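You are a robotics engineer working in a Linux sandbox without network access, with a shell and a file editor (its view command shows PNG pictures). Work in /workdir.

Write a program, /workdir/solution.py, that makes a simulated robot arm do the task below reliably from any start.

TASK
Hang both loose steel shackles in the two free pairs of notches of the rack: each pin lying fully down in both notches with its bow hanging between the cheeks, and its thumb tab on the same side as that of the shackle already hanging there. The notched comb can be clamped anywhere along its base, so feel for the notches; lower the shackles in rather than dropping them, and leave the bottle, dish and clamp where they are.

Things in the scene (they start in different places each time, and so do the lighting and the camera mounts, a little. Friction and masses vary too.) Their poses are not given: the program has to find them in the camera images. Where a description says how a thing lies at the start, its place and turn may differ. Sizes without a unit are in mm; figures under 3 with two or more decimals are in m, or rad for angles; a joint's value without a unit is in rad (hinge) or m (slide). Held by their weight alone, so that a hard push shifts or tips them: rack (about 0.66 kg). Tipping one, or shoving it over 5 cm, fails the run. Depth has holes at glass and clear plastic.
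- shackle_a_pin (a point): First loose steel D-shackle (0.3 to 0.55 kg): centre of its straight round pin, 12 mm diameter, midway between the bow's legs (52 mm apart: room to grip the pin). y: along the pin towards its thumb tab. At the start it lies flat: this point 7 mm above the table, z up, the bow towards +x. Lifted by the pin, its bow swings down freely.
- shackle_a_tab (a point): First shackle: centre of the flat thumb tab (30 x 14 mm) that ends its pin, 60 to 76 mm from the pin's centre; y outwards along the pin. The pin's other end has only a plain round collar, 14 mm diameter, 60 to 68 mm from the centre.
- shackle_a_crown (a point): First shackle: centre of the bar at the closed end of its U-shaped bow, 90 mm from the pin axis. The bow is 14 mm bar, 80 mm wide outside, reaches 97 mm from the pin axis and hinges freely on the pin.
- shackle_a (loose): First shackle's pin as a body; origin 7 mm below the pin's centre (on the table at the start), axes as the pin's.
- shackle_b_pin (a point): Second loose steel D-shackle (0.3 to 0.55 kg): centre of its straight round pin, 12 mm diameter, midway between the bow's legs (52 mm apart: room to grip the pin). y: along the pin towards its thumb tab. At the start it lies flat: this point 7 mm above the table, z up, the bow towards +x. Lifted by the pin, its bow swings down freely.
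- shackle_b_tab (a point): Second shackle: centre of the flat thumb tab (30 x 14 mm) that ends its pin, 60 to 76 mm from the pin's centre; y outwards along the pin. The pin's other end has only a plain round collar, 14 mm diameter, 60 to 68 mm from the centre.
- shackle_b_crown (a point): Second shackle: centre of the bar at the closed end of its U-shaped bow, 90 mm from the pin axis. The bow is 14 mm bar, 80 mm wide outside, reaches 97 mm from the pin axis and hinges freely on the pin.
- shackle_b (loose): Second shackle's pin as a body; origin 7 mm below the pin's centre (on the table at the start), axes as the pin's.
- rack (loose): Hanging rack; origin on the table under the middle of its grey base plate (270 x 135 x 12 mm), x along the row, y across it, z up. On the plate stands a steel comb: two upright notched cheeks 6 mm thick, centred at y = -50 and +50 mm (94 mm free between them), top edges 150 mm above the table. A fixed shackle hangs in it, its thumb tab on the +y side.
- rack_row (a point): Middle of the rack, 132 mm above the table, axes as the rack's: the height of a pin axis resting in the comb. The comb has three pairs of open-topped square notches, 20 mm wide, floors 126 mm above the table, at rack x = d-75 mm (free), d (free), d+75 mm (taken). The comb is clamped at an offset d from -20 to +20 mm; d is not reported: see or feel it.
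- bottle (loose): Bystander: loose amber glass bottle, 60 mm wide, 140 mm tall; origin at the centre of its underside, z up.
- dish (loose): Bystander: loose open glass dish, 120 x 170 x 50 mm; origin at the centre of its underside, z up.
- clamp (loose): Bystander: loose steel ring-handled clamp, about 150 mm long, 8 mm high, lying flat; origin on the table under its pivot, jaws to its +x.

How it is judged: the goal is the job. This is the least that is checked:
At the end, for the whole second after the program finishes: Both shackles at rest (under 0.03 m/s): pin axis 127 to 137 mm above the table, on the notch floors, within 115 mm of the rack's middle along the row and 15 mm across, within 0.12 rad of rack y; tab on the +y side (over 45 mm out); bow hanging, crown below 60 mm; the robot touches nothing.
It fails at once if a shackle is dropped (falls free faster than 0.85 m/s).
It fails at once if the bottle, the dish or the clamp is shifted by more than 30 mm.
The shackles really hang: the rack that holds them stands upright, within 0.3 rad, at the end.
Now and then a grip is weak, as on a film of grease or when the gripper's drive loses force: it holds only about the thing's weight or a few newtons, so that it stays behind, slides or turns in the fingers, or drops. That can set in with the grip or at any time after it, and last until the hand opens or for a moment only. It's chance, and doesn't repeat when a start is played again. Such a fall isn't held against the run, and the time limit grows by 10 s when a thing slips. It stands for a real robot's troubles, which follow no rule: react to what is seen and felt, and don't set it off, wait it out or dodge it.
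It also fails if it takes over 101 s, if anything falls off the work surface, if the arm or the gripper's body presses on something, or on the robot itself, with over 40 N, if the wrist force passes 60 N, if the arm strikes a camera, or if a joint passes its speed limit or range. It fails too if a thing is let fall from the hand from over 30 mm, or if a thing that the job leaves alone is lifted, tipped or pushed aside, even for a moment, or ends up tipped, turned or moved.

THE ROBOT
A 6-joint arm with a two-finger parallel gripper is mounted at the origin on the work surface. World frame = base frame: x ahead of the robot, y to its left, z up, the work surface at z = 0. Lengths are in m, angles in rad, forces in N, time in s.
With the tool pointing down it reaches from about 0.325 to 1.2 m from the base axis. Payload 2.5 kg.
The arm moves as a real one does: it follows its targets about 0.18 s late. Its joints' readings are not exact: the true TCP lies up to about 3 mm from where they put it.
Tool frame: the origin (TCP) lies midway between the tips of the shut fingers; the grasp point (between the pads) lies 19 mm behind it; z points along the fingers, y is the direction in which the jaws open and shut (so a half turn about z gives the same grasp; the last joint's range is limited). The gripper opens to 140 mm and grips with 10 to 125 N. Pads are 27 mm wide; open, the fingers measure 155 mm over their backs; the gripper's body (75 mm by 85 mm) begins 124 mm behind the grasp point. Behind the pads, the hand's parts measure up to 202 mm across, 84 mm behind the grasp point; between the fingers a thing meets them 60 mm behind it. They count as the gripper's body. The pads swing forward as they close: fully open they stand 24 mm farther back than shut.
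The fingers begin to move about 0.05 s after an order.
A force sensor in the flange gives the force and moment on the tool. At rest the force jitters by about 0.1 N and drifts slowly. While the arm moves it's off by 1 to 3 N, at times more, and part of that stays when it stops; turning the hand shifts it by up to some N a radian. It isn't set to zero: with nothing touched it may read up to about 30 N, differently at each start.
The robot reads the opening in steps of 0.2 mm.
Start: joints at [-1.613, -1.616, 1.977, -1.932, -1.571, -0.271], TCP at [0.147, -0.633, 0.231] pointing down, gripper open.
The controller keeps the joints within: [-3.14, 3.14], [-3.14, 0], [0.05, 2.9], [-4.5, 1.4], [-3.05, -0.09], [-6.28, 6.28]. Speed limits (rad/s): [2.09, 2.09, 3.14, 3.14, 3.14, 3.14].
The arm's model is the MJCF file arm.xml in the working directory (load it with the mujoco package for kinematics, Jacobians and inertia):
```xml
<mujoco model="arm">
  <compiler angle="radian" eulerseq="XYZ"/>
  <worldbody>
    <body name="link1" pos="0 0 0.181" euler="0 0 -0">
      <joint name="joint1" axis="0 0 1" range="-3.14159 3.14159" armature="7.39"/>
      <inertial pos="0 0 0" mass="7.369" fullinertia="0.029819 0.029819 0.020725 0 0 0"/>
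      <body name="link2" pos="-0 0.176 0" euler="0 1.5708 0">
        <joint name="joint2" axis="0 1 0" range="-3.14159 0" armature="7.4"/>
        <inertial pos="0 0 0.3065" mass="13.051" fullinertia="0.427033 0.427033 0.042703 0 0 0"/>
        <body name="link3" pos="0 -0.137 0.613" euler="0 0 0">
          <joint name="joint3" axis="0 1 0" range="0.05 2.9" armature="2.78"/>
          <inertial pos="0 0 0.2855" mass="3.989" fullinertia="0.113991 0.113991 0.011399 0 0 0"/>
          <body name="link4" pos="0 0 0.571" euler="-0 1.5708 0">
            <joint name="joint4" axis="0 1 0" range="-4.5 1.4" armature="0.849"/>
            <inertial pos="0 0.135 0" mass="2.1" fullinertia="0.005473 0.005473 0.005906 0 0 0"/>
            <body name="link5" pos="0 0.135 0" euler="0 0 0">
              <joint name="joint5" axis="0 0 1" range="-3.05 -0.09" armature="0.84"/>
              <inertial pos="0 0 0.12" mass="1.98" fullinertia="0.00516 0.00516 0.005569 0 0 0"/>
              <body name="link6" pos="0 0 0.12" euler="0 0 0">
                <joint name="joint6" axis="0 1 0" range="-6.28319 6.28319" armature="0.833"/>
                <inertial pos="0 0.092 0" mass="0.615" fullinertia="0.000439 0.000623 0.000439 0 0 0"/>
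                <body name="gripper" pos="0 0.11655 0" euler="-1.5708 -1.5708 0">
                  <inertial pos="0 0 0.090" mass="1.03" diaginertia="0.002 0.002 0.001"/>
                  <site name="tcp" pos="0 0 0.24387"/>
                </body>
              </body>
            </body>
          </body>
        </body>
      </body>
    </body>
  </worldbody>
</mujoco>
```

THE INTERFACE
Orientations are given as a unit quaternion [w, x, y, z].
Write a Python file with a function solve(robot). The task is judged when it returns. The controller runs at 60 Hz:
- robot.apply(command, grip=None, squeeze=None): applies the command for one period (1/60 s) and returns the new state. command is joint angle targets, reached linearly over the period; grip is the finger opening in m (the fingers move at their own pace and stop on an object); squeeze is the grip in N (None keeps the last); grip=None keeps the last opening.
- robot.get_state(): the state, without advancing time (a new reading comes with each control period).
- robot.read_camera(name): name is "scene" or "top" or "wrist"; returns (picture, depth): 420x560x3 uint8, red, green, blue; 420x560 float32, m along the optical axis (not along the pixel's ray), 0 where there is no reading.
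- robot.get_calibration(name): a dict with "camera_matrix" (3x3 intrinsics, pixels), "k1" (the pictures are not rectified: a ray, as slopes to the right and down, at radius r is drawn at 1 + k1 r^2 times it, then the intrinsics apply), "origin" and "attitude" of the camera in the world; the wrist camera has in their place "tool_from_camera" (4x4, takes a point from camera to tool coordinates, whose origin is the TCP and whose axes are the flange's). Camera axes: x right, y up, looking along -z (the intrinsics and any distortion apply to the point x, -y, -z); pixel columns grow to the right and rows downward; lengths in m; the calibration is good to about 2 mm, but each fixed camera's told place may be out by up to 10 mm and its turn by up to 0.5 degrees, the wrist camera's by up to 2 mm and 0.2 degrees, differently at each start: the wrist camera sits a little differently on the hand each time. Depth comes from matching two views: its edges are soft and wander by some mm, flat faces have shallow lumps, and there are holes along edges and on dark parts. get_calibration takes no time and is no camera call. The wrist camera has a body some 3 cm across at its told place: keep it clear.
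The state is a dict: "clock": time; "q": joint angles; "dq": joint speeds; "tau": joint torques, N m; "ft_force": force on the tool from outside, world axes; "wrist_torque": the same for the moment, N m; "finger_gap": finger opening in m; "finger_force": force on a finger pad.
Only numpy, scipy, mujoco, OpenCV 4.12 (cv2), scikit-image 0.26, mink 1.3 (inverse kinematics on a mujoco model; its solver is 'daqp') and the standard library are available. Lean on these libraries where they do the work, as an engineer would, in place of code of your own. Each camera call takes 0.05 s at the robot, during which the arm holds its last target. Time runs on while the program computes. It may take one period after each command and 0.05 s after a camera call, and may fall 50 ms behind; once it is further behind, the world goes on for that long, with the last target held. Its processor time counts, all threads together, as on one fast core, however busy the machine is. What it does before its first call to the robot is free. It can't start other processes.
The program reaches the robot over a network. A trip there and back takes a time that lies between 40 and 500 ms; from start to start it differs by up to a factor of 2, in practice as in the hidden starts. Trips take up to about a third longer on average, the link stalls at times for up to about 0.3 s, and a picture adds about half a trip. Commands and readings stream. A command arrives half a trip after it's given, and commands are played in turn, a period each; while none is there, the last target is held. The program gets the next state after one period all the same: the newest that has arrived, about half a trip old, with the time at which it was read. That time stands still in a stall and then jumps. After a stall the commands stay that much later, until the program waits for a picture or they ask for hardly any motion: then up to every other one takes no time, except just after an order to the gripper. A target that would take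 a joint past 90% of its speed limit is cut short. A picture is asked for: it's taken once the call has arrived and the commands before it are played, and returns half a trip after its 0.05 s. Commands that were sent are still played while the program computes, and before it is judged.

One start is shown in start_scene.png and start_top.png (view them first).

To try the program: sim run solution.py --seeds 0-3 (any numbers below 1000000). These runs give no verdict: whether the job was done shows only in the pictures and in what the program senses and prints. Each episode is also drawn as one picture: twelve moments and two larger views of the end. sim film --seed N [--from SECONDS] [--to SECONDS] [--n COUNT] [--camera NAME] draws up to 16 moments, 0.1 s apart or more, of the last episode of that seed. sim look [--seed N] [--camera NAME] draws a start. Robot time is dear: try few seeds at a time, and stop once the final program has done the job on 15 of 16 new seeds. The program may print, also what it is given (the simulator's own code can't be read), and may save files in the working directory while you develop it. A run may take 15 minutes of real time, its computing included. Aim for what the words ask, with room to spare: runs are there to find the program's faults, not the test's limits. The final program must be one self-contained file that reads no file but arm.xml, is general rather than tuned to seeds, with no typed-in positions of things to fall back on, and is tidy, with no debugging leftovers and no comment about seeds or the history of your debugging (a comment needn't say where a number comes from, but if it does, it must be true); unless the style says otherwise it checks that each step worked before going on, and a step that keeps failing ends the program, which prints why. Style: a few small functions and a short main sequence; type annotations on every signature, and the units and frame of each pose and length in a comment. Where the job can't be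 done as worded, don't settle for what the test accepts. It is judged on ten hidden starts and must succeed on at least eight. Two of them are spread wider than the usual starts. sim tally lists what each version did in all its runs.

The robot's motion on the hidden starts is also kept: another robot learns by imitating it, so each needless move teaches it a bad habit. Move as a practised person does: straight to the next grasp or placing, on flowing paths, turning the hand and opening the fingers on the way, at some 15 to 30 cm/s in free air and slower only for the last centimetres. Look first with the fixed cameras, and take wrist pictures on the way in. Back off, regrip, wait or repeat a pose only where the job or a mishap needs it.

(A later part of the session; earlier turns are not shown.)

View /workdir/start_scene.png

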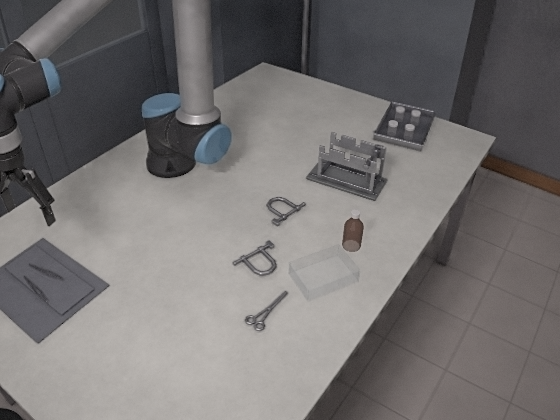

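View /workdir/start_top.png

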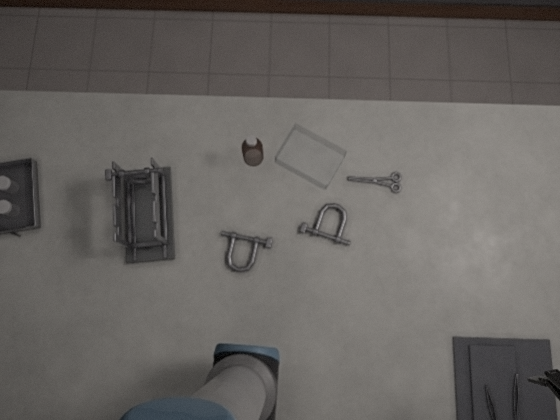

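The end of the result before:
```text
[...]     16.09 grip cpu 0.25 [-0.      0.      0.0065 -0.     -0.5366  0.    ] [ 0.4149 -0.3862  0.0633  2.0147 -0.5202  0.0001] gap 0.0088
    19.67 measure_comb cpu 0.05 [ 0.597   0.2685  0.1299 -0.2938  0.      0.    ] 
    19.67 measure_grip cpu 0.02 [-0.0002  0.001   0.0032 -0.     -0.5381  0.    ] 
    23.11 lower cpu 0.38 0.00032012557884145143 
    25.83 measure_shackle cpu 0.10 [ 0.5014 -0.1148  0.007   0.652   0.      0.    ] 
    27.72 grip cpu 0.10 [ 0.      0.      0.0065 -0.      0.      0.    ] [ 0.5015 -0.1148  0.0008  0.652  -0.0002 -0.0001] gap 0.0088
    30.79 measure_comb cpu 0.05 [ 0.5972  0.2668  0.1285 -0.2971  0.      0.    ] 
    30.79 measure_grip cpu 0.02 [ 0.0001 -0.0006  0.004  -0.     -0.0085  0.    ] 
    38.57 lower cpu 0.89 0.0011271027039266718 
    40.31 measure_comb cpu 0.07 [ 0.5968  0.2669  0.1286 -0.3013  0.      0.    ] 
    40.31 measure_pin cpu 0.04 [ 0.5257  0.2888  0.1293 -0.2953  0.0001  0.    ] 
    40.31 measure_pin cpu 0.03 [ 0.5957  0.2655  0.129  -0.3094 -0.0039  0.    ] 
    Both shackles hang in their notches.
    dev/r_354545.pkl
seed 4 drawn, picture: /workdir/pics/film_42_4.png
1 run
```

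```bash
cd /workdir; python - <<'E'
import pickle
S,P=pickle.load(open('dev/r_354545.pkl','rb'))
print([(round(s['clock']),round(s['q'][5],1).item()) for s,_,_ in S[::90]])
E
cat solution.py
```

```text
[(0, -0.3), (2, 0.1), (4, 0.6), (5, 0.6), (7, 1.1), (8, 1.8), (10, 1.8), (11, 0.9), (13, 0.5), (15, 1.1), (17, 1.3), (18, 3.1), (20, 4.8), (21, 4.9), (23, 4.9), (24, 4.8), (26, 3.5), (28, 3.5), (29, 3.6), (31, 5.1), (32, 4.1), (34, 2.0), (35, 0.2), (37, -1.1), (38, -1.1), (40, -1.1)]
"""Hang two loose shackles in the free notches of a rack.

Units: m, rad, s, N. Everything is in the world frame unless a comment says otherwise.
A pose is (x, y, z, yaw, tilt, swing): a place, then turns about the frame's own z, x and y.
  shackle frame: origin at the pin's centre, y along the pin to its tab, x to the bow's crown
  comb frame:    origin at the centre of a pin seated in the middle notches, axes as the rack's
  hand frame:    origin at the TCP, x the way the jaws open, y to the wrist camera, z up the fingers
"""
from dataclasses import dataclass
from functools import cached_property
from typing import Any, Callable

import cv2
import mink
import mujoco
import numpy as np
from scipy.optimize import least_squares
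from scipy.spatial.transform import Rotation

Array = np.ndarray
Shape = Callable[[Array], Array]  # points (m, the shape's frame) -> signed distance to it (m)
Leg = tuple[Array, float]  # hand pose to go to, speed on the way there (m/s)

DT = 1 / 60  # s, control period
FAST, NEAR = 0.28, 0.16  # m/s, in the open and close to things
TURN_RATE = 1.4  # rad/s
OPENING = 0.040  # m, finger gap for getting round a pin
SQUEEZE = 40.0  # N
BITE = 0.0065  # m, z of the gripped pin's axis in the hand frame
LOOK_Z = 0.16  # m, TCP height for the wrist picture of a lying shackle
CLEAR_Z = 0.20  # m, TCP height at which the empty hand clears the rack and the bottle
CARRY_Z = 0.27  # m, TCP height at which a hanging bow clears them
LYING_Z, SEATED_Z = 0.007, 0.132  # m, height of a pin's axis on the table and in the notches
FREE_NOTCHES, TAKEN_NOTCH = (0.0, -0.075), 0.075  # m, x in the comb frame
PROPPED_Z, PROPPED_TILT = 0.069, -1.04  # m, rad: pin of a fallen shackle that stands on its tab and bow
MAX_TILT = 0.52  # rad, of the hand at a grasp
MISHAPS = 4  # how many are made good before giving up
CELL = 0.004  # m, cell of the search grid
GRID = np.dstack(np.mgrid[0.15:1.05:CELL, -0.7:0.7:CELL])  # m, (x, y) of each cell
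WRIST_Z = 0.36  # m, z of the wrist's centre in the hand frame
HAND_BOXES = (((0.022, 0, 0.04), (0.008, 0.015, 0.04)),  # m, hand frame: centre and half size of a finger
              ((0, 0, 0.14), (0.07, 0.025, 0.07)))  # and of the linkage above
HAND_FROM_TOOL = np.array([[0, 1, 0, 0], [1, 0, 0, 0], [0, 0, -1, 0], [0, 0, 0, 1.0]])  # its own inverse


class Mishap(Exception):
    """A step did not work."""


@dataclass
class Scene:
    """What is known of the things on the table."""
    comb: Array  # pose
    tall: Array  # m, points on the rack, the bottle and other tall things
    lying: list[Array]  # rough poses of the shackles still to fetch, next first
    free: list[float]  # m, x in the comb frame of the notches still to fill, next first
    unsure: bool = False  # whether something has happened that calls for a new look


# ---------------------------------------------------------------- geometry

def matrix(pose: Array) -> Array:
    """4x4 transform of a pose."""
    transform = np.eye(4)
    transform[:3, :3] = Rotation.from_euler("ZXY", pose[3:]).as_matrix()
    transform[:3, 3] = pose[:3]
    return transform


def pose_of(transform: Array) -> Array:
    """Pose of a 4x4 transform."""
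    return np.r_[transform[:3, 3], Rotation.from_matrix(transform[:3, :3]).as_euler("ZXY")]


def apart(places: Array, pose: Array) -> Array:
    """Level distance (m) from a pose to another one, or to each of some points."""
    return np.linalg.norm(places[..., :2] - pose[:2], axis=-1)


def to_local(points: Array, pose: Array) -> Array:
    """World points (m) in the frame of a pose."""
    return (points - pose[:3]) @ matrix(pose)[:3, :3]


def shifted(pose: Array, x: float = 0.0, y: float = 0.0, z: float = 0.0) -> Array:
    """The pose moved along its own axes (m)."""
    return np.r_[(matrix(pose) @ [x, y, z, 1])[:3], pose[3:]]


def at_height(pose: Array, z: float) -> Array:
    """The pose moved to the height z (m)."""
    return np.r_[pose[:2], z, pose[3:]]


def turned_near(pose: Array, yaw: float, step: float) -> Array:
    """Upright hand pose along the same pin line, turned in whole steps (pi or 2 pi) to be nearest yaw."""
    turn = step * round((yaw - pose[3]) / step)
    return np.r_[pose[:3], pose[3] + turn, pose[4] * np.cos(turn), 0.0]


def box(points: Array, centre: tuple[float, ...], half: tuple[float, ...]) -> Array:
    """Signed distance (m) to a box, given in the points' frame."""
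    over = np.abs(points - centre) - half
    return np.linalg.norm(np.maximum(over, 0), axis=-1) + np.minimum(over.max(-1), 0)


def pin_shape(points: Array) -> Array:
    """Pin, tab and the bow's two eyes, shackle frame."""
    radial = np.stack([np.hypot(points[..., 0], points[..., 2]), np.abs(points[..., 1])], -1)
    return np.minimum.reduce([box(radial, (0, 0), (0.006, 0.068)),
                              box(radial, (0, 0.033), (0.010, 0.007)),
                              box(points, (0, 0.068, 0), (0.015, 0.008, 0.007))])


def shackle_shape(points: Array) -> Array:
    """Pin and bow, shackle frame."""
    x, y, z = np.moveaxis(points, -1, 0)
    off_bow = np.where(x > 0.057, np.hypot(x - 0.057, y) - 0.033, np.hypot(np.abs(y) - 0.033, np.minimum(x, 0)))
    return np.minimum(pin_shape(points), np.hypot(off_bow, z) - 0.007)


def comb_shape(points: Array) -> Array:
    """Notched cheeks and the fixed shackle's pin, comb frame."""
    cheeks = np.minimum.reduce([box(points, (0, y, -0.012), (0.106, 0.003, 0.030)) for y in (-0.05, 0.05)])
    notches = np.minimum.reduce([box(points[..., ::2], (x, 0.024), (0.010, 0.030))
                                 for x in (*FREE_NOTCHES, TAKEN_NOTCH)])
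    return np.minimum(np.maximum(cheeks, -notches), pin_shape(points - [TAKEN_NOTCH, 0, 0]))


# ---------------------------------------------------------------- the arm

class Arm:
    """Streams smooth hand paths to the robot and keeps its latest state."""

    def __init__(self, robot: Any) -> None:
        model = mujoco.MjModel.from_xml_path("arm.xml")
        self.commanded, self.measured = mink.Configuration(model), mink.Configuration(model)
        self.task = mink.FrameTask("tcp", "site", position_cost=1.0, orientation_cost=1.0)
        self.robot = robot
        self.state = robot.get_state()
        self.commanded.update(self.state["q"])
        self.home = self.target = self.pose()  # hand poses: at the start, and last commanded

    def pose(self) -> Array:
        """Hand pose according to the latest joint readings."""
        self.measured.update(self.state["q"])
        return pose_of(self.measured.get_transform_frame_to_world("tcp", "site").as_matrix() @ HAND_FROM_TOOL)

    def holds_pin(self) -> bool:
        """Whether a pin keeps the fingers apart (squeezed at the tips, it reads some mm thinner than it is)."""
        return 0.004 < self.state["finger_gap"] < 0.016

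    def lift_force(self) -> float:
        """Upward force on the hand (N), with the sensor's offset still in it."""
        return self.state["ft_force"][2]

    def reachable(self, pose: Array, step: float) -> Array:
        """The nearest turn of a hand pose, in steps of pi or 2 pi, that the last joint has room for."""
        spare = 5.0 - step / 2  # rad the last joint may stand from zero before the choice is biased
        joint = self.commanded.q[5]
        return turned_near(pose, self.target[3] + joint - np.clip(joint, -spare, spare), step)

    def step(self, pose: Array, grip: float | None = None) -> None:
        """Command a hand pose, and a finger gap (m) if given, for one period."""
        self.task.set_target(mink.SE3.from_matrix(matrix(pose) @ HAND_FROM_TOOL))
        for _ in range(2):
            self.commanded.integrate_inplace(mink.solve_ik(self.commanded, [self.task], DT, "daqp", 1e-6), DT)
        self.state = self.robot.apply(self.commanded.q, grip, None if grip is None else SQUEEZE)
        self.target = pose

    def wait(self, done: Callable[[], bool], limit: float) -> bool:
        """Hold still until done() or for `limit` (s); tell whether it came true."""
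        for _ in range(round(limit / DT)):
            if done():
                return True
            self.step(self.target)
        return done()

    def settle(self, within: float) -> None:
        """Let the lagging arm come `within` (m) of its target."""
        self.wait(lambda: np.linalg.norm(self.pose()[:3] - self.target[:3]) < within, 1.0)

    def move(self, legs: list[Leg], grip: float | None = None, carrying: bool = False,
             touched: Callable[[], bool] = lambda: False) -> bool:
        """Flow through the legs. Tell whether a touch ended the move; brake and raise if the load is lost."""
        path = smooth_path(self.target, legs) if legs else []
        for i, pose in enumerate(path):
            self.step(pose, grip if i == 0 else None)
            if touched():
                self.step(np.r_[self.pose()[:3] + [0, 0, 0.001], pose[3:]])
                return True
            if carrying and not self.holds_pin():
                for index in i + np.cumsum(np.linspace(1, 0, 16)):
                    self.step(np.array([np.interp(index, np.arange(len(path)), axis) for axis in path.T]))
                raise Mishap("the shackle slipped out of the fingers")
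        return False


def smooth_path(start: Array, legs: list[Leg]) -> Array:
    """Hand poses, one per period, along straight legs with rounded corners and eased ends."""
    corners = np.array([start] + [pose for pose, _ in legs])
    steps = np.diff(corners, axis=0)
    durations = np.maximum(np.linalg.norm(steps[:, :3], axis=1) / [speed for _, speed in legs],
                           np.linalg.norm(steps[:, 3:], axis=1) / TURN_RATE)
    arrivals = np.r_[0, np.cumsum(durations + 1e-6)]
    window = np.hanning(29)[1:-1]
    lead = (len(window) - 1) * DT
    times = np.arange(-lead, arrivals[-1] + lead + DT, DT)
    return np.stack([np.convolve(np.interp(times, arrivals, axis), window / window.sum(), "valid")
                     for axis in corners.T], -1)


# ---------------------------------------------------------------- seeing

class View:
    """One picture of a camera, with its pixels as world points (m; NaN without depth)."""

    def __init__(self, arm: Arm, camera: str) -> None:
        arm.settle(0.003)
        calibration = arm.robot.get_calibration(camera)
        picture, self.depth = arm.robot.read_camera(camera)
        arm.state = arm.robot.get_state()
        self.hand = arm.pose()
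        self.grey = cv2.cvtColor(picture, cv2.COLOR_RGB2GRAY)
        self.intrinsics, self.k1 = np.asarray(calibration["camera_matrix"]), calibration["k1"]
        if camera == "wrist":
            mount = matrix(self.hand) @ HAND_FROM_TOOL @ calibration["tool_from_camera"]
            self.origin, axes = mount[:3, 3], mount[:3, :3]
        else:
            self.origin = np.asarray(calibration["origin"])
            axes = Rotation.from_quat(calibration["attitude"], scalar_first=True).as_matrix()
        self.axes = axes * [1, -1, -1]  # columns: right, down, ahead
        pixels = np.dstack(np.indices(self.depth.shape, np.float32)[::-1]).reshape(-1, 1, 2)
        slopes = cv2.undistortPoints(pixels, self.intrinsics, np.array([self.k1, 0, 0, 0]))
        rays = cv2.convertPointsToHomogeneous(slopes).reshape(*self.depth.shape, 3)
        self.points = rays * np.where(self.depth > 0, self.depth, np.nan)[..., None] @ self.axes.T + self.origin

    def surface(self, low: float, high: float) -> Array:
        """The points between two heights (m), without those smeared across a step in depth."""
        steps = cv2.dilate(self.depth, np.ones((3, 3), np.uint8)) - self.depth
        z = self.points[..., 2]
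        return self.points[(z > low) & (z < high) & (steps < 0.008)]

    @cached_property
    def table(self) -> Array:
        """The table as this camera sees it: (a, b, c) of the plane z = a x + b y + c (m)."""
        points = self.points[::6, ::6][np.abs(self.points[::6, ::6, 2]) < 0.035]
        design = np.c_[points[:, :2], np.ones(len(points))]
        return least_squares(lambda plane: design @ plane - points[:, 2], [0, 0, np.median(points[:, 2])],
                             loss="cauchy", f_scale=0.002).x

    def height(self, points: Array) -> Array:
        """Height (m) above the table of points seen by this camera, which cancels most of its depth error."""
        return points[..., 2] - points[..., :2] @ self.table[:2] - self.table[2]

    def steel_map(self) -> Array:
        """For each cell of GRID, how much it stands out from the table in shade and in height."""
        shade = np.abs(self.grey / (cv2.medianBlur(self.grey, 61) + 1.0) - 1)
        height = np.nan_to_num(self.height(self.points))
        evidence = np.clip(shade / 0.25, 0, 1) + np.clip(height / 0.012, 0, 1)
        evidence[cv2.dilate(np.uint8(height > 0.05), np.ones((7, 7), np.uint8)) > 0] = 0.3  # hidden by tall things
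        rays = (np.dstack([GRID, GRID @ self.table[:2] + self.table[2] + LYING_Z]) - self.origin) @ self.axes
        slopes = np.clip(rays[..., :2] / np.maximum(rays[..., 2:], 0.01), -1, 1)
        slopes *= 1 + self.k1 * (slopes ** 2).sum(-1, keepdims=True)
        pixels = slopes * np.diag(self.intrinsics)[:2] + self.intrinsics[:2, 2]
        return cv2.remap(cv2.GaussianBlur(np.float32(evidence), (0, 0), 0.8), np.float32(pixels), None,
                         cv2.INTER_LINEAR)


def match_outline(image: Array, shape: Shape, middle: float, radius: float, z: float, least: float) -> list[Array]:
    """Level poses at height z (m) where a shape's outline correlates with a GRID image by `least`, best first.

    The outline lies within `radius` (m) of x = `middle` (m, the shape's frame).
    """
    half = round(radius / CELL)
    patch = np.dstack([*np.mgrid[-half:half + 1, -half:half + 1] * CELL, np.zeros((2 * half + 1,) * 2)])
    size = patch.shape[:2]
    spread = np.sqrt(np.maximum(cv2.blur(image ** 2, size) - cv2.blur(image, size) ** 2, 0.01))
    yaws = np.linspace(-np.pi, np.pi, 48, endpoint=False)
    scores = []
    for yaw in yaws:
        outline = np.clip(0.6 - shape(to_local(patch, np.r_[0, 0, 0, yaw, 0, 0]) + [middle, 0, 0]) / 0.008, 0, 1)
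        outline = np.float32((outline - outline.mean()) / outline.std() / outline.size)
        scores.append(cv2.matchTemplate(image, outline, cv2.TM_CCORR) / spread[half:-half, half:-half])
    best, poses = np.max(scores, axis=0), []
    while best.max() > least:
        i, j = np.unravel_index(best.argmax(), best.shape)
        yaw = yaws[np.argmax([score[i, j] for score in scores])]
        poses.append(shifted(np.r_[GRID[i + half, j + half], z, yaw, 0, 0], -middle))
        cv2.circle(best, (int(j), int(i)), round(0.7 * half), 0, cv2.FILLED)
    return poses


def spot_shackles(view: View) -> list[Array]:
    """Rough poses of the shackles lying on the table; the tab may be at either end."""
    return match_outline(view.steel_map(), shackle_shape, 0.035, 0.09, LYING_Z, 0.62)


def footprint(points: Array) -> Array:
    """For each cell of GRID, 1 if a point (m) lies over it, else 0."""
    cells = np.round((points[:, :2] - GRID[0, 0]) / CELL)
    return np.float32(np.histogram2d(*cells.T, bins=[np.arange(n + 1) for n in GRID.shape[:2]])[0] > 0)


def spot_propped(view: View, tall: Array) -> list[Array]:
    """Rough place of a fallen shackle that stands on edge: a thing of that height away from the known tall points."""
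    new = footprint(view.points[np.abs(view.height(view.points) - 0.095) < 0.035])
    known = cv2.dilate(footprint(tall), cv2.getStructuringElement(cv2.MORPH_ELLIPSE, (21, 21))) > 0
    new[known | (np.linalg.norm(GRID, axis=-1) < 0.3)] = 0
    cover = cv2.GaussianBlur(new, (0, 0), 2.5)
    place = GRID[np.unravel_index(cover.argmax(), cover.shape)]
    return [np.r_[place, PROPPED_Z, view.hand[3], 0, 0]] if cover.max() > 0.45 else []


def spot_comb(tall: Array) -> Array:
    """Rough pose of the comb among the points (m) that stand about as high as its top."""
    poses = match_outline(cv2.GaussianBlur(footprint(tall), (0, 0), 1), comb_shape, 0.0, 0.13, SEATED_Z, 0.4)
    if not poses:
        raise Mishap("the rack is not to be seen")
    return poses[0]


def fit(points: Array, shape: Shape, guess: Array, free: list[int]) -> Array:
    """The pose, with its entries `free` adjusted, that best puts the shape's surface on the points (m).

    A first pass draws the points to 3 mm inside the shape, so that none catch on the back of a thin part.
    """
    if len(points) < 100:
        raise Mishap("the wrist camera sees nothing at the expected place")
    points, pose = points[::1 + len(points) // 1000], guess.copy()
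    axes = np.diag([0.01] * 3 + [0.15] * 3)[free]  # m, rad: a typical change of each free entry
    for inside, slack in ((0.003, 0.006), (0.0, 0.0015)):
        pose += least_squares(lambda change: shape(to_local(points, pose + change @ axes)) + inside,
                              np.zeros(len(free)), loss="cauchy", f_scale=slack, ftol=1e-4, max_nfev=30).x @ axes
    return pose


def agreement(points: Array, shape: Shape, pose: Array) -> float:
    """The share of the points (m) that lie within 3 mm of the shape's surface at this pose."""
    return np.mean(np.abs(shape(to_local(points, pose))) < 0.003)


def measure_shackle(view: View, rough: Array) -> Array:
    """Exact pose of the pin of a shackle near `rough`, lying with either face up or propped on edge."""
    propped = rough[2] == PROPPED_Z
    points = view.surface(0.0, 0.14 if propped else 0.05)
    points = points[view.height(points) > LYING_Z]
    if propped:
        points = points[apart(points, rough) < 0.09]
        guesses = [shifted(np.r_[rough[:3], yaw, 0, 0], y=0.035) + [0, 0, 0, 0, PROPPED_TILT, np.pi / 2]
                   for yaw in np.arange(6) * np.pi / 3]
        guesses = [fit(points, shackle_shape, guess, [0, 1, 3]) for guess in guesses]
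    else:
        points = points[shackle_shape(to_local(points, rough)) < 0.025]
        level = fit(points, shackle_shape, rough, [0, 1, 2, 3])
        guesses = [level, level + [0, 0, 0, np.pi, 0, np.pi]]
    pose = max((fit(points, shackle_shape, guess, [0, 1, 2, 3, 4, 5]) for guess in guesses),
               key=lambda fitted: agreement(points, shackle_shape, fitted))
    if agreement(points, shackle_shape, pose) < 0.5:
        raise Mishap("what lies there does not look like a shackle")
    tilt = pose[4] if abs(pose[4]) > 0.04 else 0.0
    return np.r_[pose[:2], max(view.height(pose[:3]), LYING_Z), pose[3], tilt, 0]


def loose_pins(view: View, comb: Array) -> list[float]:
    """The x (m, comb frame) of each pin that spans the cheeks, other than the fixed one."""
    local = to_local(view.surface(comb[2], comb[2] + 0.038), comb)
    xs = np.sort(local[box(local[:, :2], (0, 0), (0.11, 0.022)) < 0, 0])
    runs = np.split(xs, np.flatnonzero(np.diff(xs) > 0.002) + 1)
    return [np.median(run) for run in runs if len(run) > 120 and abs(np.median(run) - TAKEN_NOTCH) > 0.025]


def measure_comb(view: View, rough: Array) -> Array:
    """Exact pose of the comb that stands near `rough`."""
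    points = view.surface(SEATED_Z - 0.02, SEATED_Z + 0.028)
    local = to_local(points, rough)
    bare = np.all(np.abs(local[:, :1] - loose_pins(view, rough)) > 0.022, axis=1)
    points = points[bare & (comb_shape(local) < 0.04)]
    comb = fit(points, comb_shape, rough, [0, 1, 2, 3])
    if agreement(points, comb_shape, comb) < 0.6:
        raise Mishap("the rack is not as it was, or something lies on it")
    return comb


def measure_pin(view: View, comb: Array, x: float) -> Array:
    """Exact pose of the pin that lies across the comb at about x (m, comb frame)."""
    points = view.surface(comb[2] - 0.002, comb[2] + 0.04)
    local = to_local(points, comb)
    points = points[box(local[:, :2], (x, 0), (0.02, 0.042)) < 0]
    return fit(points, pin_shape, at_height(shifted(comb, x), np.median(points[:, 2]) - 0.005), [0, 1, 2, 3, 4])


def measure_grip(view: View, held: Array) -> Array:
    """Pose of the carried shackle in the hand frame, from the half of its pin on the camera's side."""
    points = to_local(view.surface(view.hand[2] - 0.03, view.hand[2] + 0.05), view.hand)
    return fit(points[box(points, (0, 0.06, 0), (0.018, 0.042, 0.05)) < 0], pin_shape, held, [0, 1, 2, 4])


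# ---------------------------------------------------------------- finding the next shackle

def survey(arm: Arm) -> Scene:
    """First look, with the top camera."""
    view = View(arm, "top")
    height = view.height(view.points)
    tall = view.points[(height > 0.055) & (height < 0.17)]
    lying = sorted(spot_shackles(view)[:len(FREE_NOTCHES)], key=lambda pose: apart(pose, arm.target))
    return Scene(spot_comb(tall[view.height(tall) > 0.11]), tall, lying, list(FREE_NOTCHES))


def check_rack(view: View, scene: Scene) -> list[Array]:
    """Note which notches still lack a seated pin. Return the poses of pins that lie on the comb unseated."""
    scene.comb = measure_comb(view, scene.comb)
    scene.free, perched = list(FREE_NOTCHES), []
    for x in loose_pins(view, scene.comb):
        pin = measure_pin(view, scene.comb, x)
        if pin[2] - scene.comb[2] < 0.006:
            scene.free = [notch for notch in scene.free if abs(notch - x) > 0.015]
        else:
            perched.append(pin)
    return perched


def note_lying(view: View, scene: Scene) -> bool:
    """Put newly seen shackles first in line. Tell whether there is now one for each free notch."""
    for pose in spot_shackles(view) + spot_propped(view, scene.tall):
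        if len(scene.lying) < len(scene.free) and all(apart(pose, known) > 0.04 for known in scene.lying):
            scene.lying.insert(0, pose)
    return len(scene.lying) >= len(scene.free)


def search_table(arm: Arm, scene: Scene, view: View) -> None:
    """Look for missing shackles in the wrist picture, then with the fixed cameras, last with the arm aside."""
    if note_lying(view, scene) or any(note_lying(View(arm, camera), scene) for camera in ("top", "scene")):
        return
    if not scene.lying:
        arm.move([(np.r_[arm.home[:3], arm.target[3:]], FAST)])
        note_lying(View(arm, "top"), scene)
    if not scene.lying:
        raise Mishap("a shackle is neither on the table nor across the comb")


def next_shackle(arm: Arm, scene: Scene) -> tuple[Array, View] | None:
    """Go above the next shackle. Return its exact pose and the picture of it, or None if both are seen hanging."""
    by_rack = apart(arm.target, scene.comb) < 0.16
    height = CLEAR_Z if by_rack else LOOK_Z
    rise = [(at_height(arm.target, height), NEAR)] if arm.target[2] < height else []
    if scene.unsure or not scene.lying:
        arm.move(rise)
        view, rise, scene.unsure = View(arm, "wrist"), [], False
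        if by_rack and (perched := check_rack(view, scene)):
            return perched[0], view
        if not scene.free:
            return None
        search_table(arm, scene, view)
        if apart(scene.lying[0], arm.target) < 0.02 and scene.lying[0][2] == LYING_Z:
            return measure_shackle(view, scene.lying.pop(0)), view
    rough = scene.lying.pop(0)
    height = CARRY_Z if rough[2] == PROPPED_Z else CLEAR_Z if apart(scene.tall, rough).min() < 0.06 else LOOK_Z
    arm.move(rise + [(arm.reachable(at_height(rough, height), np.pi), FAST)], grip=OPENING)
    view = View(arm, "wrist")
    return measure_shackle(view, rough), view


# ---------------------------------------------------------------- handling it

def plan_grasp(arm: Arm, shackle: Array, view: View) -> Array:
    """The hand pose that takes this shackle by the middle of its pin, if the picture shows room for it."""
    grasp = shifted(arm.reachable(np.r_[shackle[:4], np.clip(shackle[4], -MAX_TILT, MAX_TILT), 0], np.pi), z=-BITE)
    if np.linalg.norm(shifted(grasp, z=WRIST_Z)[:2]) < 0.31:
        raise Mishap("the shackle lies too near the robot's base")
    around = view.surface(0.0, view.hand[2] - 0.01)
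    around = to_local(around[view.height(around) > 0.005], grasp)
    around[:, 0] = np.abs(around[:, 0])
    if sum(np.sum(box(around, centre, half) < 0) for centre, half in HAND_BOXES) > 100:
        raise Mishap("there is no room for the hand round the pin")
    return grasp


def grip(arm: Arm, shackle: Array, view: View) -> Array:
    """Go down to the shackle at this pose and grip its pin. Return its pose in the hand frame."""
    grasp, idle = plan_grasp(arm, shackle, view), arm.lift_force()
    line_up = 0.05 + 0.05 * abs(shackle[4])  # m short of the grasp; more where the pin's end sticks up
    if arm.move([(shifted(grasp, z=line_up), FAST), (shifted(grasp, z=0.012), NEAR), (grasp, 0.05)],
                touched=lambda: arm.lift_force() > idle + 12):
        raise Mishap("the fingers met something on the way down")
    arm.settle(0.004)
    arm.step(grasp, grip=0.0)
    arm.wait(lambda: arm.state["finger_gap"] < 0.016 and arm.state["finger_force"] > SQUEEZE / 2, 1.0)
    if not arm.holds_pin():
        raise Mishap("the fingers did not close on the pin")
    return pose_of(np.linalg.inv(matrix(grasp)) @ matrix(shackle))


def hand_at_notch(arm: Arm, scene: Scene, held: Array) -> Array:
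    """The hand pose that seats a shackle, held at `held` (hand frame), in the next free notches."""
    hand = matrix(shifted(scene.comb, scene.free[0])) @ np.linalg.inv(matrix(held))
    return arm.reachable(pose_of(hand), 2 * np.pi)


def carry(arm: Arm, goal: Array, tall: Array) -> None:
    """Lift the shackle and bring the hand over the pose `goal`, at full height before any tall point (m)."""
    lifted, over = at_height(arm.target, max(arm.target[2], 0.10)), at_height(goal, CARRY_Z)
    share = np.clip((apart(tall, lifted).min() - 0.10) / max(apart(over, lifted), 0.01), 0, 0.5)
    arm.move([(lifted, NEAR), (at_height(lifted + share * (over - lifted), CARRY_Z), FAST), (over, FAST)],
             carrying=True)


def lower(arm: Arm, goal: Array) -> float:
    """Lower the shackle to the hand pose `goal` until something bears it. Return how far short it stopped (m)."""
    idle, z = arm.lift_force(), goal[2]

    def borne() -> bool:
        return arm.lift_force() > idle + (3.5 if arm.pose()[2] < z + 0.004 else 7.0)

    # m above the goal, m/s: slow where the pin may meet the top edges, and where it meets the floors
    profile = [(0.11, NEAR), (0.031, NEAR), (0.021, 0.011), (0.0035, 0.03), (-0.004, 0.006)]
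    legs = [(at_height(goal, min(z + above, arm.target[2])), speed) for above, speed in profile]
    if not arm.move(legs, carrying=True, touched=borne) and not arm.wait(borne, 0.8):
        raise Mishap("nothing bears the pin where the notch floors should be")
    return arm.pose()[2] - z


def seat(arm: Arm, goal: Array) -> None:
    """Seat the pin at the hand pose `goal`; if it lands on the cheeks' top edges, feel along the row."""
    for offset in (0.0, 0.005, -0.005, 0.010, -0.010):  # m along the row
        short = lower(arm, shifted(goal, offset))
        if short < 0.008:
            return
        arm.move([(at_height(arm.target, goal[2] + max(short + 0.004, 0.03)), NEAR)], carrying=True)
        if short > 0.035:
            raise Mishap("the bow does not go down between the cheeks")
    raise Mishap("the pin does not go down into the notches")


def release(arm: Arm) -> None:
    """Open the fingers until they are clear of the pin."""
    arm.step(arm.target, grip=OPENING)
    if not arm.wait(lambda: arm.state["finger_gap"] > 0.018, 2.0):
        raise Mishap("the fingers do not open")


def hang(arm: Arm, scene: Scene, held: Array) -> None:
    """Carry the shackle, held at `held` (hand frame), to the rack, see both in one picture, seat it and let go."""
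    carry(arm, hand_at_notch(arm, scene, held), scene.tall)
    view = View(arm, "wrist")
    if not arm.holds_pin():
        raise Mishap("the shackle slipped out of the fingers")
    scene.comb = measure_comb(view, scene.comb)
    seat(arm, hand_at_notch(arm, scene, measure_grip(view, held)))
    release(arm)
    scene.free.pop(0)


def solve(robot: Any) -> None:
    """Hang both shackles; after a mishap, look again and carry on from what is there."""
    cv2.setNumThreads(1)
    arm, scene, held = Arm(robot), None, None
    for _ in range(MISHAPS + 1):
        try:
            scene = scene or survey(arm)
            if held is not None and arm.holds_pin():
                hang(arm, scene, held)
            elif scene.unsure:
                release(arm)
            while found := next_shackle(arm, scene):
                held = grip(arm, *found)
                hang(arm, scene, held)
            print("Both shackles hang in their notches.")
            return
        except Mishap as mishap:
            print(f"Mishap: {mishap}.")
            if scene:
                scene.unsure = True
    print("Giving up after the mishaps above: the job is not done.")
```

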